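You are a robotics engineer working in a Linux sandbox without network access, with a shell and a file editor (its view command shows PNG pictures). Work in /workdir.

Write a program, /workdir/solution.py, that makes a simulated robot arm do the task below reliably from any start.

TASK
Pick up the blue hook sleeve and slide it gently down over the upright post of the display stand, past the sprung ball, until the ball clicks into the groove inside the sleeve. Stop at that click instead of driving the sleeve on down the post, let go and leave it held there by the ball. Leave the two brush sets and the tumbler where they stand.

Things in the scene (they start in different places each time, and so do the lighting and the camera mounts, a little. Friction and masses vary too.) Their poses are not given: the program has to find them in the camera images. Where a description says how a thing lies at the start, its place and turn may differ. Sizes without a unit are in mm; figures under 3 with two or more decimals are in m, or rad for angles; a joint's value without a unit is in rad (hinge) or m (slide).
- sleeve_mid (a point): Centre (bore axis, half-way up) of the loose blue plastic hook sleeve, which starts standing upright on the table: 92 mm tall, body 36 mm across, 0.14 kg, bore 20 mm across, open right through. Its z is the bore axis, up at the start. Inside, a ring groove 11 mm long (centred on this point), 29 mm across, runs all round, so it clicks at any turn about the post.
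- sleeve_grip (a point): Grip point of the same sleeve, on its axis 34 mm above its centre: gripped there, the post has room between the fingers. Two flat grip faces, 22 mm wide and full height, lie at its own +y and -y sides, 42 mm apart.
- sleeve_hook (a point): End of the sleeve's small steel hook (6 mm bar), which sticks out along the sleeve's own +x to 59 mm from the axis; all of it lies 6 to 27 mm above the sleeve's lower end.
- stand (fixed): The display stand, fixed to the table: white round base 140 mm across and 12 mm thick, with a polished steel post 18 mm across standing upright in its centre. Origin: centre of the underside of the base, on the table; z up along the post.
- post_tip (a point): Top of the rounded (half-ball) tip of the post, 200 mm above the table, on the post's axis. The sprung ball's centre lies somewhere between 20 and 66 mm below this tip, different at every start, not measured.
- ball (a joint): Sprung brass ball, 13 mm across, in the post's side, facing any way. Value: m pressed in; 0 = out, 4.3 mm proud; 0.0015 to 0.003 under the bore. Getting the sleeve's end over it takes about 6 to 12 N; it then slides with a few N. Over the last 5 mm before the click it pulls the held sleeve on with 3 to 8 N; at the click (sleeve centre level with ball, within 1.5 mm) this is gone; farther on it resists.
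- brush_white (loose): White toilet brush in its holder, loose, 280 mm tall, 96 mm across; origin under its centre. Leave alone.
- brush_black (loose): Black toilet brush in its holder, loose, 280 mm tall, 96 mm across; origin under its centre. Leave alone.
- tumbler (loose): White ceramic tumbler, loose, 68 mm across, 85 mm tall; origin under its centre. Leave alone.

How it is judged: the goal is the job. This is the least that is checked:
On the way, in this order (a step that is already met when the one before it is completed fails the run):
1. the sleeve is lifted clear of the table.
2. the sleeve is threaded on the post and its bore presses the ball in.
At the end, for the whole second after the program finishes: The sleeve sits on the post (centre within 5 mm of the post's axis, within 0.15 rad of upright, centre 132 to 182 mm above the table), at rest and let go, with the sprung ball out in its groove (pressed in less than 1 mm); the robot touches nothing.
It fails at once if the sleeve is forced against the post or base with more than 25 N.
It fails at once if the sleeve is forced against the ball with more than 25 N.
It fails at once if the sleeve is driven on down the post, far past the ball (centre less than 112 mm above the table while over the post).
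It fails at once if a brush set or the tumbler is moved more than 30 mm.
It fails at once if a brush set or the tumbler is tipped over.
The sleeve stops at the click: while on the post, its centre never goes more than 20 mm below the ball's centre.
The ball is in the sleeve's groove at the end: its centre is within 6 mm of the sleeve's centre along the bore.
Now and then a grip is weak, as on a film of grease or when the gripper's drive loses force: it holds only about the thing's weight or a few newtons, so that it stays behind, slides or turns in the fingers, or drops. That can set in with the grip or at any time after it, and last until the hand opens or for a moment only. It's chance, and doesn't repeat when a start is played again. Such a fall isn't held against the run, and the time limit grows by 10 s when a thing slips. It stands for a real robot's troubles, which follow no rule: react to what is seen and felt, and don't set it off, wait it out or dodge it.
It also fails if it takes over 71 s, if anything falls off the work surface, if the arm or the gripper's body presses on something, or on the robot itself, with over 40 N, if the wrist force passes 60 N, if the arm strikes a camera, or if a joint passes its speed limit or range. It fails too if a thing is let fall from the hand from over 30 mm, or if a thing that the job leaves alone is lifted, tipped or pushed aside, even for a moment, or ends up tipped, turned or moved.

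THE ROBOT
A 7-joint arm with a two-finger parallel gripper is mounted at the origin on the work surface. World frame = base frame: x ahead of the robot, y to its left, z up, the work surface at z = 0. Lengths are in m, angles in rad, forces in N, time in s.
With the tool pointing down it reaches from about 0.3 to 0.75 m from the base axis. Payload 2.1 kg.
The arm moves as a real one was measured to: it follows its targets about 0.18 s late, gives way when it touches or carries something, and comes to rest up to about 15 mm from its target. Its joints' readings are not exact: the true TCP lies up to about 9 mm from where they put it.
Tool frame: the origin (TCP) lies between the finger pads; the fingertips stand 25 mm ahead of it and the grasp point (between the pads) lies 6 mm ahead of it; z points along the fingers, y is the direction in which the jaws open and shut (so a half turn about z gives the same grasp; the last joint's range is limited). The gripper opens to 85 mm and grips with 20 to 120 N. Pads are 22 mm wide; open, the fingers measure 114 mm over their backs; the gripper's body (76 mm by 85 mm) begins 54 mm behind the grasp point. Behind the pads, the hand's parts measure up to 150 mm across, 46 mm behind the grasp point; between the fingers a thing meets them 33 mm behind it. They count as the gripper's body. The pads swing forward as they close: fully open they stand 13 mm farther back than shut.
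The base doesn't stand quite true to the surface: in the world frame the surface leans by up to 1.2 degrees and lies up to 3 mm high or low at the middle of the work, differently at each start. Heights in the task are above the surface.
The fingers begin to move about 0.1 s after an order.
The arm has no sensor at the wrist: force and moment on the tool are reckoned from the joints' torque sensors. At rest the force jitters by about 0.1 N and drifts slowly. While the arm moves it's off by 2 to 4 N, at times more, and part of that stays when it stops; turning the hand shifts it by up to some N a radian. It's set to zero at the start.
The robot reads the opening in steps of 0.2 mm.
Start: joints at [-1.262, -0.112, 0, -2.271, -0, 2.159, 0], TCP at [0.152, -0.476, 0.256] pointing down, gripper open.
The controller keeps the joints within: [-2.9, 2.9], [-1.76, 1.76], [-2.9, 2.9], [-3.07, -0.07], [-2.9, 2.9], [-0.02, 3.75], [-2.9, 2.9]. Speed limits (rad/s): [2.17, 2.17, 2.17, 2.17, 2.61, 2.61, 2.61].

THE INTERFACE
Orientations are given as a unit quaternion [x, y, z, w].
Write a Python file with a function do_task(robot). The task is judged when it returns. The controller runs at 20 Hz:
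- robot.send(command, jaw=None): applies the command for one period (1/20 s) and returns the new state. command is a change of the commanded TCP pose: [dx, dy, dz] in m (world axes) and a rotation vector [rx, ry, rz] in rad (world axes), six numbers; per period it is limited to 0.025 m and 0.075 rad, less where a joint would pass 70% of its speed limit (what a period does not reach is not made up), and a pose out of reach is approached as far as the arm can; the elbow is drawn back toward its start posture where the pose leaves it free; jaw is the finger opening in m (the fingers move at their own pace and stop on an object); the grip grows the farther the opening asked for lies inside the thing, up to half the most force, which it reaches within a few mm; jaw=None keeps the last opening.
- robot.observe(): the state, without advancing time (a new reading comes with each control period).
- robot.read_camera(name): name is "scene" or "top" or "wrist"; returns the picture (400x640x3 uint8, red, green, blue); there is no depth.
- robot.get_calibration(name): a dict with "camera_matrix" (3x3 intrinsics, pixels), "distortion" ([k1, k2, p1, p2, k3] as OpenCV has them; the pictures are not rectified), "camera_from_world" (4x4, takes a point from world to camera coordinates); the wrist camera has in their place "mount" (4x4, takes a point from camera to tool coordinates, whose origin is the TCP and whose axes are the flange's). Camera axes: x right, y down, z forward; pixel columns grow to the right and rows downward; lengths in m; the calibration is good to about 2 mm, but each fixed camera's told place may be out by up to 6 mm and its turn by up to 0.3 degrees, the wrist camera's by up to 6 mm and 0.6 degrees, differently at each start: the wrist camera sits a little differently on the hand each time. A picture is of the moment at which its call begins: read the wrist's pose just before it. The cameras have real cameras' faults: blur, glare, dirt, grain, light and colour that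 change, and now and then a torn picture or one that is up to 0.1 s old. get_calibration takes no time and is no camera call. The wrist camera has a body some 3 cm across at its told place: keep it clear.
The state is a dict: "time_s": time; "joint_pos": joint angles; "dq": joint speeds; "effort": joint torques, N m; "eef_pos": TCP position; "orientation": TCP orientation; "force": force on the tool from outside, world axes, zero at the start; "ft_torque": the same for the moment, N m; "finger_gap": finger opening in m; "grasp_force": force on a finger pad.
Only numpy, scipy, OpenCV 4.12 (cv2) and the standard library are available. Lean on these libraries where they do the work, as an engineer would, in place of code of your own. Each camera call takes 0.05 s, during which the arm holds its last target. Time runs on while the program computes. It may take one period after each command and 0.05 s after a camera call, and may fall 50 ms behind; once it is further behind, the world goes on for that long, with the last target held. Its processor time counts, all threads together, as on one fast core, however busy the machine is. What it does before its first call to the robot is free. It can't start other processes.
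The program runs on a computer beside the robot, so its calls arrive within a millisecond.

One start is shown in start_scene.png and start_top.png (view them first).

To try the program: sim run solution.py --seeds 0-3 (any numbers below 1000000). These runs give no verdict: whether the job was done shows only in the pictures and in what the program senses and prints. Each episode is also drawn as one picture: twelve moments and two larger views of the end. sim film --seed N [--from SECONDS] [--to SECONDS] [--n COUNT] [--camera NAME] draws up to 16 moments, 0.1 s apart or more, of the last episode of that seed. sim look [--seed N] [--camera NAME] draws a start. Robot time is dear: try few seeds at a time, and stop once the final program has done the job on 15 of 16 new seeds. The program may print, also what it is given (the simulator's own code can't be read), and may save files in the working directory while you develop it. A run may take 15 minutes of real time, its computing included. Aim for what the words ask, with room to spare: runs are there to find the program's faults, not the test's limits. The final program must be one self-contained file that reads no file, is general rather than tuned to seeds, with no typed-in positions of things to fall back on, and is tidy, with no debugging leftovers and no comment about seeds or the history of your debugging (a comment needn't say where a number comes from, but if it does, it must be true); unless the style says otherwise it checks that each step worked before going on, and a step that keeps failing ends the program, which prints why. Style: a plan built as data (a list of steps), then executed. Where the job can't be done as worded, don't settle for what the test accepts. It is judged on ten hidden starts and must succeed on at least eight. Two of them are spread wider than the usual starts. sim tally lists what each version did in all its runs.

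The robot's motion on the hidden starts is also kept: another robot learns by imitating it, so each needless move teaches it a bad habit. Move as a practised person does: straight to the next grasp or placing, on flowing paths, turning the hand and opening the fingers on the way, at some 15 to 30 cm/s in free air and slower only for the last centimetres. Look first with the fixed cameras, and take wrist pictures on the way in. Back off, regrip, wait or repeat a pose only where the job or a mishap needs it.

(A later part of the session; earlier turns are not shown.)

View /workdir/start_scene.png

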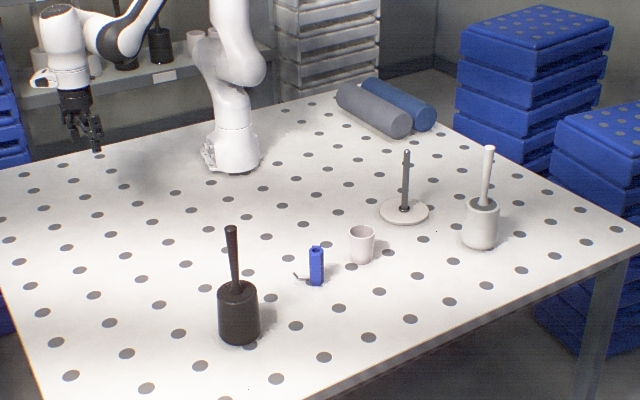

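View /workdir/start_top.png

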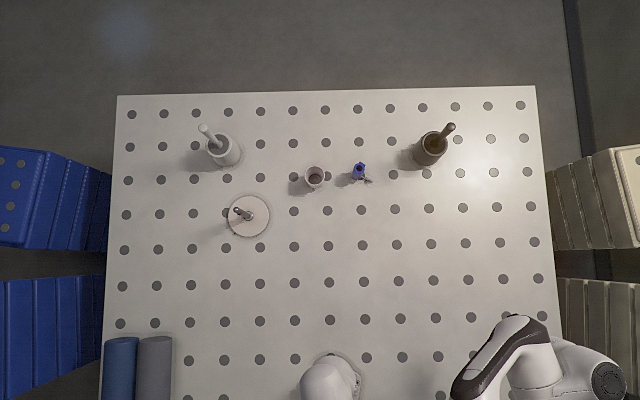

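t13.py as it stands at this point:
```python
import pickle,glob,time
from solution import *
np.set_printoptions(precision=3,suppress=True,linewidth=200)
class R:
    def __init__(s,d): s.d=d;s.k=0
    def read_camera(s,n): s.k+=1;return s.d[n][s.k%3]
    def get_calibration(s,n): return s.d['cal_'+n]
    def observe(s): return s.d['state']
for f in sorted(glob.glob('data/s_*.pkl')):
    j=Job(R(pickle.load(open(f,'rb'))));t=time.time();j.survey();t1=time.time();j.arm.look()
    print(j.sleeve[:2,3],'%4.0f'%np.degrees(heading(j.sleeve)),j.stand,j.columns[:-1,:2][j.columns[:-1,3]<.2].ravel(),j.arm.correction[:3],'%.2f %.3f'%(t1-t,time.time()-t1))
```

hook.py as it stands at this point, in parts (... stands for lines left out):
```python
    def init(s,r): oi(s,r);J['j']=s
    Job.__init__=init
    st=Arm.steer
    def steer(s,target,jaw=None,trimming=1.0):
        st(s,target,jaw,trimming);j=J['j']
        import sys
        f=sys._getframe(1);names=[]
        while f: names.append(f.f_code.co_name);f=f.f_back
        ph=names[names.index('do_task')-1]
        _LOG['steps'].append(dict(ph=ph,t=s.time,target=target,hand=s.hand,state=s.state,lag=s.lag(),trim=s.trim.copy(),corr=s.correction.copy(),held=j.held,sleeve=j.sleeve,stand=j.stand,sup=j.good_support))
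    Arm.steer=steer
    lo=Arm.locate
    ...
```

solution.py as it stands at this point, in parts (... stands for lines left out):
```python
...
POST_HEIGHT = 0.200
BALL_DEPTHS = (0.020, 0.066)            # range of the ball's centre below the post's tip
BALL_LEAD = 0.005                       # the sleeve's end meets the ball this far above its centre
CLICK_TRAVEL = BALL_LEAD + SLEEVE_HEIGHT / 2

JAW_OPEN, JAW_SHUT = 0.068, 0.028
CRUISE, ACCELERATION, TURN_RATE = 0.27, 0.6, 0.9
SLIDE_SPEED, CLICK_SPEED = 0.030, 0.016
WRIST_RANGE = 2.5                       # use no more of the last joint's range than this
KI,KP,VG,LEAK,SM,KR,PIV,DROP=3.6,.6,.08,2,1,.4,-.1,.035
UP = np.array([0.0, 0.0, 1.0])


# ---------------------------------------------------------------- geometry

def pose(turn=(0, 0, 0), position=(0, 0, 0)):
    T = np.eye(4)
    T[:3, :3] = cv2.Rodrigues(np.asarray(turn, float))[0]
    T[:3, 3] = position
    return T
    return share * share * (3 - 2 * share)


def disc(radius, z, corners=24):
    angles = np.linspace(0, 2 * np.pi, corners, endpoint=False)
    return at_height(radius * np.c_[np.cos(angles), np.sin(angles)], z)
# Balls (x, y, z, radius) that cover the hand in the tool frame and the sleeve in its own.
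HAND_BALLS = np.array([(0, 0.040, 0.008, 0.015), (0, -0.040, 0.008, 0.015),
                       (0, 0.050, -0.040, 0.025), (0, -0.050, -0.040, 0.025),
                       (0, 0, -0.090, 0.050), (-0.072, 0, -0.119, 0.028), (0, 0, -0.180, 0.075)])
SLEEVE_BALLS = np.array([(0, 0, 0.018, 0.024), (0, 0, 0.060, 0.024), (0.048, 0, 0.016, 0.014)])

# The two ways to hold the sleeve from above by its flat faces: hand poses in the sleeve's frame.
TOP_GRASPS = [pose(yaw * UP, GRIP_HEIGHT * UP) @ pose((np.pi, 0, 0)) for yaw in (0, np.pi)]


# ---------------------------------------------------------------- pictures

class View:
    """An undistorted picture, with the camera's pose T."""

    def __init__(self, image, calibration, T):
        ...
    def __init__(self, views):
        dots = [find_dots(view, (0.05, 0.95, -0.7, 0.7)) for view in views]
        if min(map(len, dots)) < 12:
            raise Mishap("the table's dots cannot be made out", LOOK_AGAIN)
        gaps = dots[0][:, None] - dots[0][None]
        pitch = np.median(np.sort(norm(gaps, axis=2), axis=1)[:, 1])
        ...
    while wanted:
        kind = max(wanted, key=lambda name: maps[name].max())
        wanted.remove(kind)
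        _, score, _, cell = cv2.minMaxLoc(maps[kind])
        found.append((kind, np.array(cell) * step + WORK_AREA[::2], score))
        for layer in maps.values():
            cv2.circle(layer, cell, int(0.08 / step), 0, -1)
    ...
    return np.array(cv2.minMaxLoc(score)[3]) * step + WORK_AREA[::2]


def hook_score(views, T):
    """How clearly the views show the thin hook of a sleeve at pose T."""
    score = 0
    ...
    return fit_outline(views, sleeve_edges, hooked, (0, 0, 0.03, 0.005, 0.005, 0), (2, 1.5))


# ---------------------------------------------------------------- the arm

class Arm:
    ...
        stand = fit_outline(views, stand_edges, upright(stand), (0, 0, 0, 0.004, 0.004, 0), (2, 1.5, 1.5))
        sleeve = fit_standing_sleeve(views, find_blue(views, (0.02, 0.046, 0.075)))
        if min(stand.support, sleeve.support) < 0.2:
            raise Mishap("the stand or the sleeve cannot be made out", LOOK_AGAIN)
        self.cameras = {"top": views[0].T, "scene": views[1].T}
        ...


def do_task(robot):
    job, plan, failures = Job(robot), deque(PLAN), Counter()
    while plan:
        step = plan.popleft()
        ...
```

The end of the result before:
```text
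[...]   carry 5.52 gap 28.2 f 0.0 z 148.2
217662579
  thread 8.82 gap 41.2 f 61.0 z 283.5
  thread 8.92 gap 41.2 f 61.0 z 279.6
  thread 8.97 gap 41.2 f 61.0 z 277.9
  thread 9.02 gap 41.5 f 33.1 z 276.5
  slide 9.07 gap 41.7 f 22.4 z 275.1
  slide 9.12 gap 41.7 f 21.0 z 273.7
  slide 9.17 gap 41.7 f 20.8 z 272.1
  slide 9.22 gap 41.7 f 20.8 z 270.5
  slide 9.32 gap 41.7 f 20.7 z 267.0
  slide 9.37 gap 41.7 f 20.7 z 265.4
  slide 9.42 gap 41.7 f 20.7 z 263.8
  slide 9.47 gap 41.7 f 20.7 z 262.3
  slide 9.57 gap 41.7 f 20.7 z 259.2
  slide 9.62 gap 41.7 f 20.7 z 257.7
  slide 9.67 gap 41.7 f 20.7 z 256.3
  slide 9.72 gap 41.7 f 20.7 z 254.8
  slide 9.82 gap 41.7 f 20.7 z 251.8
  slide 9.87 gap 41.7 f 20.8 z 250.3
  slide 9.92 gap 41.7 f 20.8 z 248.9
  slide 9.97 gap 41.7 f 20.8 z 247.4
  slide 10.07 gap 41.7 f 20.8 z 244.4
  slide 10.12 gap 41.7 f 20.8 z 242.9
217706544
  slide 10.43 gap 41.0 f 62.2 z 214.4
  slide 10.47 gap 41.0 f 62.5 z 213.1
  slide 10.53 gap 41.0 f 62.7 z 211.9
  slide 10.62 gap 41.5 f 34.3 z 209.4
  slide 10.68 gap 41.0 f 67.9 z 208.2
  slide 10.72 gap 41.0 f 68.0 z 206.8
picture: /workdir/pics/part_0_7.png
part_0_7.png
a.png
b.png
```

View /workdir/pics/part_0_7.png

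```bash
cd /workdir; ls -t pics | grep film | head -8; cp pics/$(ls -t pics | grep 'film.*_9.png' | head -1) pics/c.png
```

View /workdir/pics/c.png

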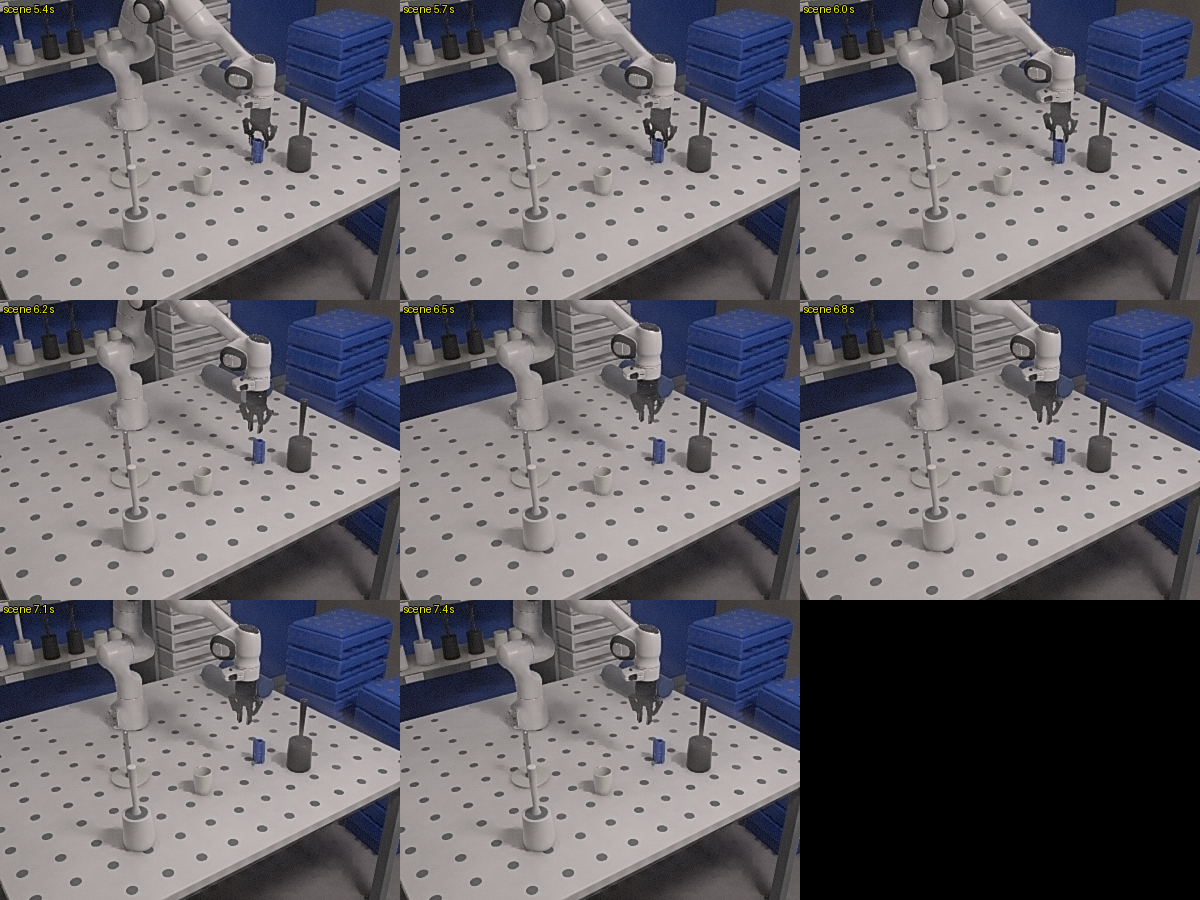

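```text
film_30_11.png
film_30_10.png
film_30_9.png
film_30_8.png
film_30_7.png
film_30_6.png
film_30_5.png
film_30_4.png
```

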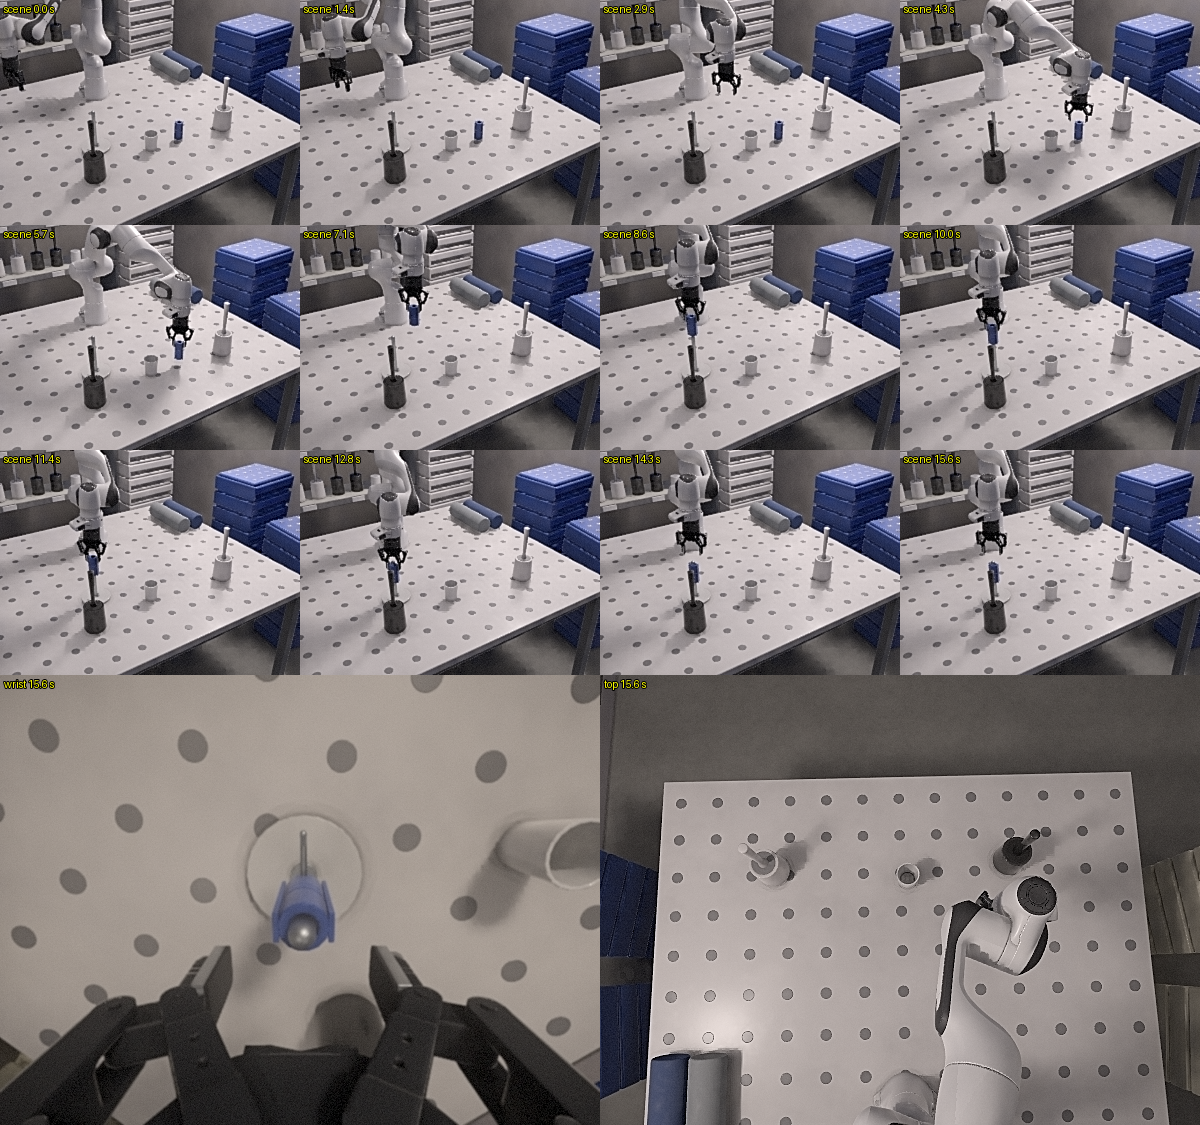

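```bash
cd /workdir; cp solution.py v1.py; python - <<'E'
s=open('solution.py').read()
def rep(a,b):
    global s
    assert s.count(a)==1,(a,s.count(a)); s=s.replace(a,b)
rep("KI,KP,VG,LEAK,SM,KR,PIV,DROP=3.6,.6,.08,2,1,.4,-.1,.035\n","")
rep("WRIST_RANGE = 2.5                       # use no more of the last joint's range than this\n","")
rep("CLICK_TRAVEL = BALL_LEAD + SLEEVE_HEIGHT / 2\n","""CLICK_TRAVEL = BALL_LEAD + SLEEVE_HEIGHT / 2
LAST_MEETING = BALL_DEPTHS[1] - BALL_LEAD + 0.003       # any deeper, a stop is the groove's doing
""")
rep("JAW_OPEN, JAW_SHUT = 0.068, 0.028\n","""JAW_OPEN, JAW_SHUT, JAW_EMPTY = 0.068, 0.026, 0.032
FIRM_GRIP, FAILING_GRIP = 30.0, 10.0
""")
rep("UP = np.array([0.0, 0.0, 1.0])\n","""UP = np.array([0.0, 0.0, 1.0])

# The arm's links (length, offset, twist; modified Denavit-Hartenberg) and the joint ranges planned in.
LINKS = [(0, 0.333, 0), (0, 0, -np.pi / 2), (0, 0.316, np.pi / 2), (0.0825, 0, np.pi / 2),
         (-0.0825, 0.384, -np.pi / 2), (0, 0, np.pi / 2), (0.088, 0.2554, np.pi / 2)]
JOINT_LOW = np.array([-2.7, -1.6, -2.7, -2.95, -2.6, 0.3, -2.6])
JOINT_HIGH = np.array([2.7, 1.6, 2.7, -0.7, 2.6, 3.55, 2.6])
""")
rep("(0, 0, -0.090, 0.050), (-0.072, 0, -0.119, 0.028), (0, 0, -0.180, 0.075)])","""(0, 0, -0.090, 0.050), (-0.072, 0, -0.119, 0.028),
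                       (0, 0, -0.180, 0.075), (0, 0, -0.280, 0.100)])""")
rep('''def disc(radius''','''def tilt(T):
    return np.arccos(np.clip(T[2, 2], -1, 1))


def righted(T):
    """T, turned the shortest way until its z points up."""
    axis = np.cross(T[:3, 2], UP)
    return moved(T, np.r_[0, 0, 0, axis * tilt(T) / (norm(axis) + 1e-9)])


def disc(radius''')
rep('''

# ---------------------------------------------------------------- pictures
''','''
# Turns about its centre that leave the sleeve's outline as it is and move only the hook.
SLEEVE_CENTRE = pose(position=SLEEVE_HEIGHT / 2 * UP)
SLEEVE_SYMMETRIES = [SLEEVE_CENTRE @ pose(turn) @ inv(SLEEVE_CENTRE)
                     for turn in np.vstack([np.zeros(3), np.pi * np.eye(3)])]


def slanted_grasp(sleeve, slant, side):
    """A grasp on a lying sleeve, in its frame, with the hand leaning out over its upper end."""
    across = np.cross(UP, sleeve[:3, 2])
    across /= norm(across)
    fingers = -np.cos(slant) * UP - np.sin(slant) * np.cross(across, UP)
    hand = pose(position=apply(sleeve, 0.068 * UP) - 0.010 * fingers)
    hand[:3, :3] = np.c_[np.cross(side * across, fingers), side * across, fingers]
    return inv(sleeve) @ raised(hand, max(0.0, 0.028 - hand[2, 3]))


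# ---------------------------------------------------------------- pictures
''')
rep('''def hook_score(''','''Blob = namedtuple("Blob", "strength centre direction")


def blue_blob(view, z, step=0.003):
    """The bluest patch in one view, laid on the level plane at z."""
    layer = cv2.blur(view.rectify(view.blueness(), WORK_AREA, step, z), (5, 5))
    _, strength, _, (col, row) = cv2.minMaxLoc(cv2.blur(layer, (7, 7)))
    _, labels = cv2.connectedComponents((layer > 0.4 * strength).astype(np.uint8))
    cells = np.argwhere(labels == labels[row, col])[:, ::-1].astype(float)
    centre, axes = cv2.PCACompute(cells, None)
    return Blob(strength, centre[0] * step + WORK_AREA[::2], np.arctan2(axes[0, 1], axes[0, 0]))


def hook_score(''')
s=s[:s.index("# ---------------------------------------------------------------- the arm")]
s+='''def fit_stray_sleeve(view, stand, expected):
    """The sleeve wherever it has got to: where expected, standing, lying or on the post."""
    standing, lying = blue_blob(view, SLEEVE_HEIGHT / 2), blue_blob(view, 0.02)
    starts = [expected] + [upright(standing.centre, yaw) for yaw in np.arange(4) * np.pi / 4]
    laid = upright(lying.centre, lying.direction, 0.02) @ pose((0, np.pi / 2, 0)) @ inv(SLEEVE_CENTRE)
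    starts += [laid @ pose(roll * UP) for roll in np.arange(6) * np.pi / 6]
    if norm(expected[:2, 3] - stand) < 0.04:
        starts += [upright(stand, heading(expected), z) for z in np.arange(0.09, 0.19, 0.012)]
    fit = best_fit([view], sleeve_edges, starts, (0.04, 0.04, 0.3, 0.008, 0.008, 0.008), (12, 6, 3, 2))
    return fit_outline([view], sleeve_edges, fit.pose, (0.05, 0.05, 0.2, 0.004, 0.004, 0.004), (3, 2, 2))


# ---------------------------------------------------------------- the arm

def kinematics(joints):
    """The tool's pose and the arm's Jacobian."""
    T, frames = np.eye(4), []
    for (length, offset, twist), angle in zip(LINKS, joints):
        T = T @ pose((twist, 0, 0), (length, 0, 0)) @ pose(angle * UP, offset * UP)
        frames.append(T)
    axes, origins = np.array(frames)[:, :3, 2:].transpose(2, 0, 1)
    return T, np.c_[np.cross(axes, T[:3, 3] - origins), axes].T


class Arm:
    """Steers the true hand: the wrist camera corrects its readings, feedback its friction and sag."""

    def __init__(self, robot, table):
        self.robot, self.table = robot, table
        self.calibration = robot.get_calibration("wrist")
        self.mount = np.array(self.calibration["mount"])
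        self.correction = np.zeros(6)           # the true hand pose less the one read
        self.doubt = np.diag([0.008] * 3 + [0.02] * 3) ** 2
        self.focus = np.zeros(3)                # the point, in the tool frame, that is kept on course
        self.trim = np.zeros(6)
        self.readings, self.forces = deque(maxlen=3), deque(maxlen=16)
        self.update(robot.observe())
        self.last_located = self.readings[-1]
        self.calibrate_mount()
        self.target = self.sent = self.hand
        self.targets = deque([(self.time, self.target)], maxlen=8)

    def update(self, state):
        self.state, self.time = state, state["time_s"]
        turn = Rotation.from_quat(state["orientation"]).as_rotvec()
        self.readings.append(inv(self.table.lean) @ pose(turn, state["eef_pos"]))
        self.forces.append(np.array(state["force"]))

    @property
    def hand(self):
        return moved(self.readings[-1], self.correction)

    @property
    def velocity(self):
        return (self.readings[-1] - self.readings[0])[:3, 3] / (2.5 * PERIOD)

    def calibrate_mount(self):
        """Find how the wrist camera sits from the open pads in its picture."""
        view = View(self.robot.read_camera("wrist"), self.calibration, self.mount)
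        fit = fit_outline([view], pad_edges, np.eye(4), [0.005] * 3 + [0.004] * 3, (14, 8, 4, 2, 2))
        if fit.support > 0.4:
            self.mount = inv(fit.pose) @ self.mount
        self.locate(view)

    def look(self):
        """A wrist view. The target is held for a period longer meanwhile."""
        self.targets[-1] = (self.time + PERIOD / 2, self.target)
        return self.locate(View(self.robot.read_camera("wrist"), self.calibration, None))

    def locate(self, view):
        """Place a wrist view by the dots, and renew the correction with it (a Kalman filter)."""
        view.T = self.hand @ self.mount
        located = self.table.locate(view)
        if located is None:
            return view
        view.T, dots = located
        way = difference(self.readings[-1], self.last_located)
        self.last_located = self.readings[-1]
        drift = norm(way[:3]) + 0.15 * norm(way[3:])
        self.doubt += np.diag(np.repeat([2e-4 + 0.02 * drift, 5e-4 + 0.05 * drift], 3) ** 2)
        # A picture may be stale, so it says little along the way the hand has just come.
        recent = difference(self.readings[-1], self.readings[0])
        noise = np.diag(np.repeat([0.008 / dots, 0.03 / dots], 3) ** 2) + 0.2 * np.outer(recent, recent)
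        surprise = difference(view.T @ inv(self.mount), self.readings[-1]) - self.correction
        excess = max(1.0, surprise @ np.linalg.solve(self.doubt + noise, surprise) / 12)
        gain = self.doubt @ inv(self.doubt + excess * noise)
        self.correction = self.correction + gain @ surprise
        self.doubt = (np.eye(6) - gain) @ self.doubt
        return view

    def error(self, wanted):
        """What the hand lacks of a wanted pose, taken at the focus."""
        focus = pose(position=self.focus)
        return difference(wanted @ focus, self.hand @ focus)

    def lag(self):
        """What the hand lacks of where it should be by now."""
        times, targets = zip(*self.targets)
        place = np.interp(self.time - ARM_LAG, times, np.arange(len(times)))
        before, after = targets[int(place)], targets[int(np.ceil(place))]
        return self.error(moved(before, place % 1 * difference(after, before)))

    def steer(self, target, jaw=None, touching=False):
        """One control period toward a target. While touching, the arm is left to give way."""
        lag = np.zeros(6) if touching else self.lag().clip(-0.02, 0.02) * np.repeat([1, 0.4], 3)
        if not touching:
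            # What the trim gathers at speed would only make the hand overshoot when it stops.
            calm = 1 / (1 + (norm(self.velocity) / 0.08) ** 2)
            self.trim += 1.3 * PERIOD * (3.6 * calm * lag - 2 * (1 - calm) * self.trim)
        wrist = pose(position=-0.1 * UP)
        change = difference(moved(target @ wrist, self.trim + 0.6 * lag) @ inv(wrist), self.sent)
        change /= max(1.0, norm(change[:3]) / 0.025, norm(change[3:]) / 0.075)
        self.target, self.sent = target, moved(self.sent, change)
        self.update(self.robot.send((change.reshape(2, 3) @ self.table.lean[:3, :3].T).ravel(), jaw))
        self.targets.append((self.time, target))

    def bumped(self):
        return norm(self.forces[-1] - np.median(self.forces, axis=0)) > 12

    def can_follow(self, route):
        """Whether the joints stay well within their ranges along a route."""
        joints = np.array(self.state["joint_pos"])
        low, high = np.minimum(JOINT_LOW, joints - 0.05), np.maximum(JOINT_HIGH, joints + 0.05)
        for wanted in route.samples(8):
            for _ in range(3):
                tool, jacobian = kinematics(joints)
                miss = difference(self.table.lean @ wanted, tool)
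                elbow = -0.1 * joints[2] * np.eye(7)[2]
                joints = joints + elbow + np.linalg.lstsq(jacobian, miss - jacobian @ elbow, rcond=0.01)[0]
            if norm(miss) > 0.03 or np.any(joints < low) or np.any(joints > high):
                return False
        return True


class Route:
    """A flowing path between two hand poses: a curve, then a straight drop of height `drop`.

    The curve sets out along `leave` and comes in from `dive` above; the turn is made on the curve.
    """

    def __init__(self, start, goal, leave=0 * UP, dive=0.0, drop=0.0):
        self.start, self.goal = start, goal
        first, last = start[:3, 3], goal[:3, 3] + drop * UP
        knots = np.array([first, first + leave, last + dive * UP, last])
        self.points = BPoly(knots[:, None], [0, 1])(np.linspace(0, 1, 60))
        if drop > 0:
            self.points = np.vstack([self.points, np.linspace(last, goal[:3, 3], 16)[1:]])
        self.steps = norm(np.diff(self.points, axis=0), axis=1) + 1e-6
        self.along = np.r_[0, np.cumsum(self.steps)]
        self.shares = smoothstep(self.along / self.along[59])
        self.turn = difference(goal, start)[3:]
        self.effort = self.along[-1] + 0.05 * norm(self.turn)
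        self.times = None

    def pose_at(self, along):
        point = [np.interp(along, self.along, axis) for axis in self.points.T]
        return moved(self.start, np.r_[point - self.start[:3, 3], self.share_at(along) * self.turn])

    def share_at(self, along):
        return np.interp(along, self.along, self.shares)

    def samples(self, count):
        return [self.pose_at(along) for along in np.linspace(0, self.along[-1], count + 1)[1:]]

    def crowding(self, balls, columns):
        """A penalty for balls that move with the hand passing near columns (x, y, radius, height)."""
        turns = Rotation.from_rotvec(np.outer(self.shares, self.turn)).as_matrix() @ self.start[:3, :3]
        centres = (self.points[:, None] + balls[:, :3] @ turns.transpose(0, 2, 1))[:, :, None]
        aside = norm(centres[..., :2] - columns[:, :2], axis=3) - columns[:, 2]
        above = np.maximum(centres[..., 2] - columns[:, 3], 0)
        gaps = np.where(above > 0, np.hypot(np.maximum(aside, 0), above), aside) - balls[:, 3:]
        nearness = 400 * (np.maximum(0.035 - gaps.min(axis=1), 0) ** 2).sum(axis=1)
        return nearness.max() + nearness[1:] @ self.steps / 0.1

    def schedule(self, start_speed, end_speed):
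        """Time the route: cruise in free air, ease through bends and slow on the last centimetres."""
        tangents = np.diff(self.points, axis=0) / self.steps[:, None]
        bends = np.r_[0, norm(np.diff(tangents, axis=0), axis=1) / self.steps[1:], 0] + 1e-6
        turning = np.gradient(self.shares, self.along) * norm(self.turn) + 1e-6
        speeds = np.minimum.reduce([np.sqrt(ACCELERATION / bends).clip(0.04, CRUISE), TURN_RATE / turning,
                                    0.03 + 2.2 * (self.along[-1] - self.along)])
        speeds[0], speeds[-1] = start_speed, end_speed
        reachable = speeds ** 2 + 2 * ACCELERATION * np.abs(self.along[:, None] - self.along)
        speeds = np.sqrt(reachable.min(axis=1))
        self.times = np.r_[0, np.cumsum(2 * self.steps / (speeds[1:] + speeds[:-1]))]

    def at(self, time, goal_change):
        """The pose at a time; a late change of the goal is worked in along the way."""
        along = np.interp(time, self.times, self.along)
        return moved(self.pose_at(along), self.share_at(along) * goal_change)


def beats():
    """Endless control periods: (the time to move on by, whether a picture follows).

    A picture holds the target for one more period, which the steps before and after it make up.
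    """
    return itertools.cycle([(PERIOD, False), (1.5 * PERIOD, True), (1.5 * PERIOD, False)])


# ---------------------------------------------------------------- the job

class Mishap(Exception):
    """A step went wrong; `remedy` is the plan to go on with."""

    def __init__(self, reason, remedy):
        super().__init__(reason)
        self.remedy = remedy


class Descent:
    """The record of a push down the post: where the sleeve held back, and by how much."""

    def __init__(self, time, slip):
        self.rows = []                      # time, the hand's depth, the depth it should have had
        self.slips = [(time, slip)]         # time, how far the sleeve sat back in the fingers

    def holds(self):
        """The sleeve's depths, and at each the push spent within the last 2 mm without moving it."""
        times, hand, due = np.transpose(self.rows)
        depths = hand - np.interp(times, *np.transpose(self.slips))
        arrivals = np.searchsorted(np.maximum.accumulate(depths), depths - 0.002)
        lost = due - depths
        return depths, np.array([lost[i] - lost[min(first, i):i + 1].min() for i, first in enumerate(arrivals)])


Option = namedtuple("Option", "route choice cost", defaults=(None, 0.0))


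class Job:
    """What is known of the scene, and the steps that act on it."""

    def __init__(self, robot):
        self.robot = robot
        self.arm = self.cameras = None
        self.stand = None               # the post's place
        self.aim_off = np.zeros(2)      # what touching the tip has taught about that place
        self.columns = None             # things to keep clear of; the post comes last
        self.sleeve = None              # the sleeve's pose when it was last not held
        self.held = None                # the sleeve's pose in the hand
        self.grasp = None               # the wanted hand pose in the sleeve's frame
        self.yaw = 0.0                  # the sleeve's turn where it is going
        self.ball_met = None            # depth at which the sleeve's end met the ball
        self.free_force = 0.0           # the upward force read with nothing touching the sleeve
        self.usual_support = 0.0
        self.sightings = deque(maxlen=3)
        self.stand_sightings = deque(maxlen=7)
        self.other_turns = itertools.cycle((0.4, -0.4, 0.8, -0.8, 1.2, -1.2, 1.6))

    # ---- sensing

    def fixed_views(self):
        views = []
        for name in ("top", "scene"):
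            a, b, c = (self.robot.read_camera(name) for _ in range(3))
            median = np.maximum(np.minimum(a, b), np.minimum(np.maximum(a, b), c))
            calibration = self.robot.get_calibration(name)
            T = self.cameras[name] if self.cameras else inv(calibration["camera_from_world"])
            views.append(View(median, calibration, T))
        return views

    def watch_sleeve(self):
        """Refine the place and heading of the waiting sleeve, trying one other turn as well."""
        view = self.arm.look()
        column, row = view.project(apply(self.sleeve, 0.07 * UP))
        if not (40 < column < 600 and 30 < row < (300 if abs(column - 320) < 45 else 225)):
            return
        sway = 0.05 * np.sin(tilt(self.sleeve))
        starts = [self.sleeve, self.sleeve @ pose(next(self.other_turns) * UP)]
        fit = best_fit([view], sleeve_edges, starts, (sway, sway, 0.3, 0.004, 0.004, 0.002), (5, 2.5, 2))
        if fit.support > 0.3:
            self.sightings.append(moved(self.sleeve, difference(fit.pose, self.sleeve) * (1, 1, 1, 0, 0, 1)))
            self.sleeve = median_pose(self.sightings)

    def watch_held(self):
        """Measure how the sleeve sits in the hand and, above the stand, where that is."""
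        view = self.arm.look()
        hand = view.T @ inv(self.arm.mount)
        spread = (0.04, 0.08, 0.03, 0.006, 0.003, 0.004)
        last = self.sightings[-1] if self.sightings else self.held
        fit = fit_outline([view], sleeve_edges, hand @ last, spread, (5, 2.5, 2))
        if fit.support < 0.7 * self.usual_support:
            slips = [pose(position=z * UP) for z in (-0.01, 0.01)] + [pose((0, a, 0)) for a in (-0.15, 0.15)]
            slipped = best_fit([view], sleeve_edges, [hand @ slip @ last for slip in slips], spread, (7, 3, 2))
            fit = max(fit, slipped, key=lambda f: f.support)
        if fit.support > max(0.2, 0.5 * self.usual_support):
            self.sightings.append(inv(hand) @ fit.pose)
            self.held = median_pose(self.sightings)
        self.usual_support += 0.3 * (fit.support - self.usual_support)
        if self.off_post() < 0.05 and self.depth() < 0:
            fit = fit_outline([view], base_edges, upright(self.stand), (0, 0, 0, 0.003, 0.003, 0), (3, 2))
            if fit.support > 0.2:
                self.stand_sightings.append(fit.pose[:2, 3])
                self.stand = np.median(self.stand_sightings, axis=0)

    def check_hold(self):
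        if self.arm.state["finger_gap"] < JAW_EMPTY:
            raise Mishap("the sleeve has left the fingers", FIND_AGAIN)

    def check_carrying(self):
        """A failing grip is renewed on the table, unless the post is just below."""
        self.check_hold()
        slip = difference(self.held, inv(self.grasp))
        if self.off_post() > 0.03 and (self.arm.state["grasp_force"] < FAILING_GRIP
                                       or abs(slip[2]) > 0.010 or norm(slip[3:5]) > 0.2):
            raise Mishap("the sleeve is slipping", PUT_DOWN)

    def depth(self):
        """How far the held sleeve's lower end is below the post's tip."""
        return POST_HEIGHT - (self.arm.hand @ self.held)[2, 3]

    def off_post(self):
        return norm((self.arm.hand @ self.held)[:2, 3] - self.stand)

    def over_post(self, depth):
        """The hand pose that holds the sleeve on the post's axis at a depth."""
        return upright(self.stand + self.aim_off, self.yaw, POST_HEIGHT - depth) @ inv(self.held)

    # ---- moving

    def balls(self):
        if self.held is None:
            return HAND_BALLS
        return np.vstack([HAND_BALLS, np.c_[apply(self.held, SLEEVE_BALLS[:, :3]), SLEEVE_BALLS[:, 3]]])

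    def choose(self, options):
        """The option of least effort and crowding whose route the joints can follow."""
        best, least, balls = None, np.inf, self.balls()
        for option in sorted(options, key=lambda option: option.route.effort + option.cost):
            total = option.route.effort + option.cost
            if total >= least:
                break
            total += option.route.crowding(balls, self.columns)
            if total < least and self.arm.can_follow(option.route):
                best, least = option, total
        if best is None:
            raise Mishap("it is out of the arm's reach", [])
        return best.route, best.choice

    def travel(self, route, goal=None, watch=None, check=None, jaw=None, speeds=(0.0, 0.0)):
        """Follow a route to the live `goal()`, with `watch()` taking pictures on the way."""
        route.schedule(*speeds)
        clock, change = 0.0, np.zeros(6)
        for beat, picture in beats() if watch else itertools.repeat((PERIOD, False)):
            clock += beat
            if goal:
                change += 0.3 * (difference(goal(), route.goal) - change)
            self.arm.steer(route.at(clock, change), jaw)
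            if check:
                check()
            if self.arm.bumped():
                raise Mishap("the hand ran into something", GET_CLEAR if self.held is None else BACK_OFF)
            if clock >= route.times[-1]:
                return
            if picture:
                watch()

    def lift(self, height):
        """Raise the hand straight up, taking any push off it."""
        self.arm.forces.clear()
        goal = raised(self.arm.target, self.arm.hand[2, 3] - self.arm.target[2, 3] + height)
        route = Route(self.arm.target, goal)
        route.schedule(0.0, 0.0)
        for time in np.arange(PERIOD, route.times[-1] + ARM_LAG + PERIOD, PERIOD):
            self.arm.steer(route.at(time, np.zeros(6)))

    # ---- the steps of the job

    def survey(self):
        """Find everything with the fixed cameras."""
        views = self.fixed_views()
        table = Table(views)
        things = find_round_things(views)
        stand = next(place for kind, place in things if kind == "stand")
        stand = fit_outline(views, stand_edges, upright(stand), (0, 0, 0, 0.004, 0.004, 0), (2, 1.5, 1.5))
        sleeve = fit_standing_sleeve(views, find_blue(views, (0.02, 0.046, 0.075)))
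        if min(stand.support, sleeve.support) < 0.15:
            raise Mishap("the stand or the sleeve cannot be made out", PLAN)
        self.cameras = {"top": views[0].T, "scene": views[1].T}
        self.stand, self.sleeve = stand.pose[:2, 3], sleeve.pose
        self.stand_sightings.extend([self.stand] * 2)
        shapes = {"brush": [(0.050, 0.125), (0.018, 0.282)], "tumbler": [(0.036, 0.087)],
                  "stand": [(0.070, 0.012)]}
        self.columns = np.array([(*place, *shape) for kind, place in things for shape in shapes[kind]]
                                + [(*self.stand, 0.012, POST_HEIGHT)])
        self.arm = Arm(self.robot, table)

    def reach(self):
        """Bring the open fingers down around the sleeve."""
        arm, start, options = self.arm, self.arm.target, []
        if tilt(self.sleeve) < 0.5:
            # A hand that points away from the base leaves the last joint room for the carry.
            outward = np.arctan2(self.sleeve[1, 3], self.sleeve[0, 3])
            grasps = [(grasp, 0.1 * max(0.0, abs(wrap(heading(self.sleeve @ grasp) - outward)) - 1.6))
                      for grasp in TOP_GRASPS]
        else:
            grasps = [(slanted_grasp(self.sleeve, slant, side), 0.8 - slant)
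                      for slant in (0.8, 0.55, 0.3) for side in (1, -1)]
        for grasp, cost in grasps:
            goal = self.sleeve @ grasp
            way = difference(goal, start)
            if norm(way[:2]) < 0.012 and norm(way[3:]) < 0.3:
                options = [Option(Route(start, goal, drop=max(0.0, -0.5 * way[2])), grasp)]
                break
            options += [Option(Route(start, goal, rise * UP, dive * norm(way[:2]), 0.05), grasp, cost)
                        for rise in (0, 0.06, 0.14) for dive in (0.2, 0.35, 0.5)]
        route, self.grasp = self.choose(options)
        self.travel(route, lambda: self.sleeve @ self.grasp, self.watch_sleeve, jaw=JAW_OPEN)
        if not self.sightings:
            raise Mishap("the wrist camera does not see the sleeve", GET_CLEAR)
        for _ in range(40):
            goal = self.sleeve @ self.grasp
            error = arm.error(goal)
            if norm(error[:2]) < 0.0025 and abs(error[2]) < 0.004 and norm(error[3:]) < 0.035:
                return
            arm.steer(moved(arm.target, 0.4 * difference(goal, arm.target)))
        raise Mishap("the hand does not reach the grasp", GET_CLEAR)

    def grip(self):
        """Close the fingers and check that they hold the sleeve firmly."""
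        arm = self.arm
        for _ in range(14):
            arm.steer(arm.target, JAW_SHUT, touching=arm.state["finger_gap"] < 0.05)
            if arm.state["grasp_force"] > FIRM_GRIP:
                break
        self.held, self.yaw = inv(arm.hand) @ self.sleeve, heading(self.sleeve)
        self.check_hold()
        if arm.state["grasp_force"] <= FIRM_GRIP:
            raise Mishap("the grip is weak", FIND_AGAIN)
        self.sightings.clear()
        self.usual_support = 0.0
        self.watch_held()
        arm.focus = self.held[:3, 3]

    def carry(self):
        """Lift the sleeve and bring it, upright, to just above the post."""
        start, options = self.arm.target, []
        now = start @ self.held
        climb, far = max(0.0, POST_HEIGHT - now[2, 3]), min(0.1, norm(now[:2, 3] - self.stand))
        for turn in (0, 0.4, -0.4, 0.8, -0.8, 1.4, -1.4):
            self.yaw = heading(now) + turn
            goal = self.over_post(-0.012)
            cramped = Route(goal, self.over_post(0.112)).crowding(self.balls(), self.columns[:-1])
            options += [Option(Route(start, goal, rise * climb * UP, dive * far, 0.35 * far), self.yaw, cramped)
                        for rise in (0.9, 1.3) for dive in (0.5, 1.0)]
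        route, self.yaw = self.choose(options)
        self.travel(route, lambda: self.over_post(-0.012), self.watch_held, self.check_carrying,
                    speeds=(0.0, SLIDE_SPEED))

    def thread(self):
        """Lower the sleeve's mouth over the tip, holding back for as long as it is off the axis."""
        arm = self.arm
        aim, speed = POST_HEIGHT - (arm.target @ self.held)[2, 3], SLIDE_SPEED
        free_force = np.mean(list(arm.forces)[-4:], axis=0)
        for beat, picture in itertools.islice(beats(), 120):
            miss = norm(arm.error(self.over_post(self.depth()))[:2])
            allowed = 0.0018 + 0.15 * max(0.0, -aim - 0.003)
            wanted = SLIDE_SPEED * (1.0 if aim > 0 else np.clip((allowed - miss) / 0.0008 + 0.5, 0, 1))
            speed += 0.5 * (wanted - speed)
            aim += speed * beat
            change = difference(self.over_post(aim), arm.target) * (0.4, 0.4, 1, 0.4, 0.4, 0.4)
            touching = aim > 0 and self.depth() > -0.003
            arm.steer(moved(arm.target, change), touching=touching)
            self.check_hold()
            if not touching:
                free_force += 0.3 * (arm.forces[-1] - free_force)
            push = arm.forces[-1] - free_force
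            if push[2] > 9 or aim - self.depth() > 0.022:
                self.aim_off += 0.003 * push[:2] / max(norm(push[:2]), 2.0)
                raise Mishap("the sleeve's end is caught on the post's tip", BACK_OFF)
            if self.depth() > 0.007:
                self.free_force = free_force[2]
                return
            if picture:
                self.watch_held()
        raise Mishap("the sleeve does not come into line with the post", BACK_OFF)

    def slide(self):
        """Push the sleeve over the ball and stop where the groove's far side holds it back.

        Where it first holds back tells where the ball is, and so where the click must come.
        """
        arm, speed, first_depth = self.arm, SLIDE_SPEED, self.depth()
        descent = Descent(arm.time, GRIP_HEIGHT - self.held[2, 3])
        from_above = self.ball_met is None and first_depth < BALL_DEPTHS[0] - BALL_LEAD
        for beat, picture in itertools.islice(beats(), 300):
            change = difference(self.over_post(self.depth()), arm.target) * 0.1
            change[2] = -speed * beat
            arm.steer(moved(arm.target, change), touching=True)
            self.check_hold()
            slip = descent.slips[-1][1]
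            hand_depth = self.depth() + slip
            descent.rows.append((arm.time, hand_depth, hand_depth - arm.lag()[2]))
            depths, holds = descent.holds()
            at_ball = holds * (depths < LAST_MEETING)
            if from_above and at_ball.max() > 0.004:
                self.ball_met = depths[at_ball.argmax()]
            depth, held_back = depths[-1], holds[-1]
            if self.ball_met is not None:
                to_go = self.ball_met + CLICK_TRAVEL - depth
                clicked = to_go < 0.005 and held_back > 0.0035
            else:
                to_go = max(-0.001, LAST_MEETING - depth)
                clicked = to_go < 0 and held_back > (0.0045 if depth > first_depth + 0.004 else 0.013)
            if clicked:
                return
            if to_go < -0.006:
                raise Mishap("the sleeve has passed the click", DRAW_BACK)
            if depth > LAST_MEETING + CLICK_TRAVEL + 0.002:
                break
            if arm.forces[-1][2] - self.free_force > 18:
                raise Mishap("the sleeve is jammed on the post", BACK_OFF)
            if slip > 0.008:
                raise Mishap("the sleeve slides back in the fingers", FIND_AGAIN)
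            if to_go < 0.016:
                speed += 0.3 * (CLICK_SPEED - speed)
            if picture:
                self.watch_held()
                # The median of three sightings dates from the middle one.
                when = max(arm.time - 4 * PERIOD, descent.slips[-1][0])
                descent.slips.append((when, GRIP_HEIGHT - self.held[2, 3]))
        raise Mishap("no click was felt", [])

    def let_go(self):
        """Take the push off the sleeve, then open the fingers."""
        arm = self.arm
        if self.held is not None:
            self.sleeve = arm.hand @ self.held
        rest = raised(arm.target, arm.hand[2, 3] - arm.target[2, 3])
        for tick in range(20):
            arm.steer(moved(arm.target, 0.6 * difference(rest, arm.target)),
                      JAW_OPEN if tick >= 2 else None, touching=True)
            if arm.state["finger_gap"] > 0.055:
                self.held, arm.focus = None, np.zeros(3)
                self.sightings.clear()
                return
        raise Mishap("the fingers do not open", [])

    def withdraw(self):
        """Lift the hand clear and see that the sleeve stays where it clicked."""
        self.lift(max(POST_HEIGHT, self.sleeve[2, 3] + SLEEVE_HEIGHT) + 0.05 - self.arm.hand[2, 3])
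        fit = fit_outline([self.arm.look()], sleeve_edges, self.sleeve,
                          (0.03, 0.03, 0.1, 0.003, 0.003, 0.01), (6, 3, 2))
        if fit.support < 0.2 or abs(fit.pose[2, 3] - self.sleeve[2, 3]) > 0.008:
            raise Mishap("the sleeve is not where it was left", FIND_AGAIN)
        print(f"done: the sleeve rests on the ball, its centre {1e3 * (fit.pose @ SLEEVE_CENTRE)[2, 3]:.0f} mm up")

    # ---- the steps that mend a mishap

    def back_off(self):
        """Lift the held sleeve off whatever stopped it."""
        self.lift(0.02 + (max(0.0, self.depth()) if self.off_post() < 0.03 else 0.0))
        self.check_hold()
        self.ball_met = None

    def get_clear(self):
        self.lift(0.06)

    def draw_back(self):
        """Pull the sleeve back up to the click."""
        for _ in range(60):
            if self.depth() < self.ball_met + CLICK_TRAVEL + 0.002:
                return
            self.arm.steer(raised(self.arm.target, SLIDE_SPEED * PERIOD), touching=True)
        raise Mishap("the sleeve does not come back up", [])

    def set_down(self):
        """Stand the held sleeve upright on the nearest free spot of the table."""
        arm, options = self.arm, []
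        start, now = arm.target, arm.target @ self.held
        lying = tilt(now) > 0.8
        onward = arm.velocity * (1, 1, 0)
        below = (now @ SLEEVE_CENTRE if lying else arm.hand @ self.held)[:2, 3] + 0.45 * onward[:2]
        leave, dive = (0.12 * UP, 0.08) if lying else (0.25 * onward, 0.4 * max(0.0, now[2, 3] - 0.02))
        drop = 0.025 if lying else np.clip(now[2, 3], 0, 0.02)
        turns = (0, 0.7, -0.7, 1.4, -1.4, 2.1, -2.1) if lying else (0,)
        for dx, dy, turn in itertools.product((0, -0.1, 0.1), (0, -0.1, 0.1), turns):
            spot = upright(below + (dx, dy), heading(righted(now)) + turn, -0.001)
            options.append(Option(Route(start, spot @ inv(self.held), leave, dive, drop), spot))
        route, spot = self.choose(options)
        self.travel(route, lambda: spot @ inv(self.held), self.watch_held, self.check_hold,
                    speeds=(norm(onward), 0.0))
        for _ in range(12):
            if (arm.hand @ self.held)[2, 3] < 0.002:
                break
            arm.steer(moved(arm.target, 0.4 * difference(spot @ inv(self.held), arm.target)))

    def find(self):
        """See where the sleeve has got to, and return the plan that goes on from there."""
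        falling = self.sleeve[2, 3] > 0.02 and norm(self.sleeve[:2, 3] - self.stand) > 0.006
        for _ in range(24 if falling else 1):
            self.arm.steer(self.arm.target)
        view = self.arm.look()
        fit = fit_stray_sleeve(view, self.stand, self.sleeve)
        if fit.support < 0.4:
            raise Mishap("the sleeve is not in plain view", LOOK_CLOSER)
        self.sleeve = fit.pose
        self.sightings.append(fit.pose)
        if tilt(fit.pose) < 0.5 and fit.pose[2, 3] > 0.06:
            return RESEAT
        self.ball_met = None
        if tilt(fit.pose) < 0.5:
            self.sleeve = self.sightings[-1] = righted(fit.pose)
            return FETCH
        views = [view] + self.fixed_views()
        poses = [fit.pose @ symmetry for symmetry in SLEEVE_SYMMETRIES]
        self.sleeve = self.sightings[-1] = max(
            poses, key=lambda T: hook_score(views, T) - (apply(T, HOOK_TIP[-1])[2] < -0.008))
        return STAND_UP

    def look_closer(self):
        """Bring the wrist camera above the bluest thing that any camera sees."""
        arm = self.arm
        place = max(blue_blob(view, 0.03)[:2] for view in [arm.look()] + self.fixed_views())[1]
        place *= np.clip(norm(place), 0.35, 0.68) / norm(place)
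        goals = [upright(place, heading(arm.target) + turn, z) @ pose((np.pi, 0, 0))
                 for turn in (0, 0.8, -0.8) for z in (0.24, 0.3, 0.36)]
        route, _ = self.choose([Option(Route(arm.target, goal, rise * UP), cost=2 * goal[2, 3])
                                for goal in goals for rise in (0.02, 0.15)])
        self.travel(route, watch=arm.look)
        self.sleeve = upright(place)
        for _ in range(5):
            arm.steer(route.goal)


# ---------------------------------------------------------------- the plan

Step = namedtuple("Step", "name action")

TAKE = [Step("reach for the sleeve", Job.reach), Step("grip", Job.grip)]
LET_GO = [Step("let go", Job.let_go)]
FINISH = LET_GO + [Step("withdraw", Job.withdraw)]
SEAT = [Step("slide to the click", Job.slide)] + FINISH
PLACE = [Step("carry to the post", Job.carry), Step("thread on the post", Job.thread)] + SEAT
FETCH = TAKE + PLACE
PLAN = [Step("survey", Job.survey)] + FETCH

# Plans that go on after a mishap. Finding the sleeve leads to FETCH, RESEAT or STAND_UP.
FIND = [Step("find the sleeve", Job.find)]
SET_DOWN = [Step("set the sleeve down", Job.set_down)] + LET_GO
GET_CLEAR = [Step("get clear", Job.get_clear)] + FIND
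FIND_AGAIN = LET_GO + FIND
LOOK_CLOSER = [Step("look closer", Job.look_closer)] + FIND
PUT_DOWN = SET_DOWN + FIND
STAND_UP = TAKE + SET_DOWN + GET_CLEAR
RESEAT = TAKE + SEAT
BACK_OFF = [Step("back off", Job.back_off)] + PLACE
DRAW_BACK = [Step("draw back to the click", Job.draw_back)] + FINISH

TRIES = 4


def do_task(robot):
    job, plan = Job(robot), deque(PLAN)
    attempts, failures = Counter(), Counter()
    while plan:
        step = plan.popleft()
        attempts[step.name] += 1
        try:
            plan.extend(step.action(job) or [])
        except Mishap as mishap:
            failures[step.name] += 1
            print(f"{step.name}: {mishap}")
            if failures[step.name] >= TRIES or not mishap.remedy:
                print(f"giving up at the step '{step.name}'")
                return
            plan = deque(mishap.remedy)
'''
s=s.replace("    attempts, failures = Counter(), Counter()\n","").replace("        attempts[step.name] += 1\n","").replace("job, plan = Job(robot), deque(PLAN)","job, plan, failures = Job(robot), deque(PLAN), Counter()")
s=s.replace("LOOK_AGAIN","PLAN")
rep("""        _, score, _, cell = cv2.minMaxLoc(maps[kind])
        found.append((kind, np.array(cell) * step + WORK_AREA[::2], score))""","""        cell = cv2.minMaxLoc(maps[kind])[3]
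        found.append((kind, np.array(cell) * step + WORK_AREA[::2]))""")
rep("""        place = max(blue_blob(view, 0.03)[:2] for view in [arm.look()] + self.fixed_views())[1]
        place *= np.clip""","""        blobs = [blue_blob(view, 0.03) for view in [arm.look()] + self.fixed_views()]
        place = max(blobs, key=lambda blob: blob.strength).centre
        place *= np.clip""")
open('solution.py','w').write(s)
h=open('hook.py').read()
h=h.replace("def steer(s,target,jaw=None,trimming=1.0):","def steer(s,target,jaw=None,touching=False):").replace("st(s,target,jaw,trimming)","st(s,target,jaw,touching)").replace("j.good_support","j.usual_support")
h=h.replace("ph=names[names.index('do_task')-1]","ph=J['ph']=names[names.index('do_task')-1]")
open('hook.py','w').write(h)
E
OMP_NUM_THREADS=1 python t13.py | tail -2
python - <<'E'
import pickle
from solution import *
S=pickle.load(open('data/r_217706544.pkl','rb'))['steps']
for s in S[::60]: print(difference(kinematics(s['state']['joint_pos'])[0],pose(Rotation.from_quat(s['state']['orientation']).as_rotvec(),s['state']['eef_pos'])).round(4))
E
cat > tamper.py <<'E'

# ---- development: fake a drop by opening the jaws under the program's feet
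def _tamper(robot,J):
    class R:
        t0=None;done=False
        def __getattr__(s,n): return getattr(robot,n)
        def send(s,c,jaw=None):
            j=J['j']
            if jaw is not None: s.jaw=jaw
            if not s.done and s.t0 is None and j.held is not None and _WHEN(J,j): s.t0=j.arm.time
            if s.t0 is not None and not s.done:
                jaw=_GAP
                if j.arm.time>s.t0+_FOR: s.done=True;jaw=s.jaw
                st=dict(robot.send(c,jaw))
                if _HIDE: st['grasp_force']=60
                return st
            return robot.send(c,jaw)
    return R()
E
cat solution.py hook.py > dev.py; sim run dev.py --seeds 7-8,12-15 | grep -v drawn
```

```text
[ 0.503 -0.128]  -96 [0.605 0.117] [ 0.698  0.318  0.608  0.117  0.686 -0.372  0.629 -0.036] [ 0.006  0.006 -0.002] 0.55 0.016
[0.594 0.272]  -16 [ 0.493 -0.232] [ 0.716 -0.354  0.587 -0.027  0.713  0.315  0.494 -0.228] [ 0.007  0.006 -0.003] 0.51 0.015
[-0. -0. -0. -0.  0. -0.]
[-0. -0. -0. -0.  0.  0.]
[ 0. -0. -0. -0.  0. -0.]
[ 0. -0. -0. -0. -0.  0.]
seed 7: ran (16.56 s, 0.11 s of it while the program computed)
  peaks (forces smoothed over 0.04 s; joint_speed as a share of its limit): {'wrist_N': 8.74, 'joint_speed': 0.41}
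  printed:
    done: the sleeve rests on the ball, its centre 146 mm up
    r_218257055 reach@0.51 grip@5.06 carry@5.41 thread@8.66 slide@9.46 let_go@13.76 withdraw@14.11 ball 0.05046718988621188
seed 8: ran (16.12 s, 0.12 s of it while the program computed)
  peaks (forces smoothed over 0.04 s; joint_speed as a share of its limit): {'wrist_N': 6.77, 'joint_speed': 0.31}
  printed:
    done: the sleeve rests on the ball, its centre 143 mm up
    r_218252147 reach@0.53 grip@4.47 carry@4.83 thread@7.83 slide@9.12 let_go@13.32 withdraw@13.68 ball 0.052412049974404906
seed 12: ran (15.9 s, 0.15 s of it while the program computed)
  peaks (forces smoothed over 0.04 s; joint_speed as a share of its limit): {'wrist_N': 9.02, 'joint_speed': 0.4}
  printed:
    done: the sleeve rests on the ball, its centre 156 mm up
    r_218252655 reach@0.55 grip@5.1 carry@5.45 thread@9.05 slide@9.95 let_go@13.15 withdraw@13.5 ball 0.038976530814793964
seed 13: ran (15.33 s, 0.18 s of it while the program computed)
  peaks (forces smoothed over 0.04 s; joint_speed as a share of its limit): {'wrist_N': 6.92, 'joint_speed': 0.37}
  printed:
    done: the sleeve rests on the ball, its centre 167 mm up
    r_218240154 reach@0.58 grip@5.23 carry@5.58 thread@8.88 slide@9.78 let_go@12.58 withdraw@12.93 ball 0.027698499410724914
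seed 14: ran (18.18 s, 0.13 s of it while the program computed)
  peaks (forces smoothed over 0.04 s; joint_speed as a share of its limit): {'wrist_N': 7.6, 'joint_speed': 0.47}
  printed:
    done: the sleeve rests on the ball, its centre 135 mm up
    r_218342314 reach@0.53 grip@4.98 carry@5.33 thread@8.33 slide@9.83 let_go@15.28 withdraw@15.63 ball 0.06033178124804875
seed 15: ran (13.47 s, 0.17 s of it while the program computed)
  peaks (forces smoothed over 0.04 s; joint_speed as a share of its limit): {'wrist_N': 7.55, 'joint_speed': 0.37}
  printed:
    done: the sleeve rests on the ball, its centre 170 mm up
    r_218321003 reach@0.57 grip@3.92 carry@4.27 thread@6.87 slide@7.92 let_go@10.72 withdraw@11.07 ball 0.02617848258818526
6 run
```

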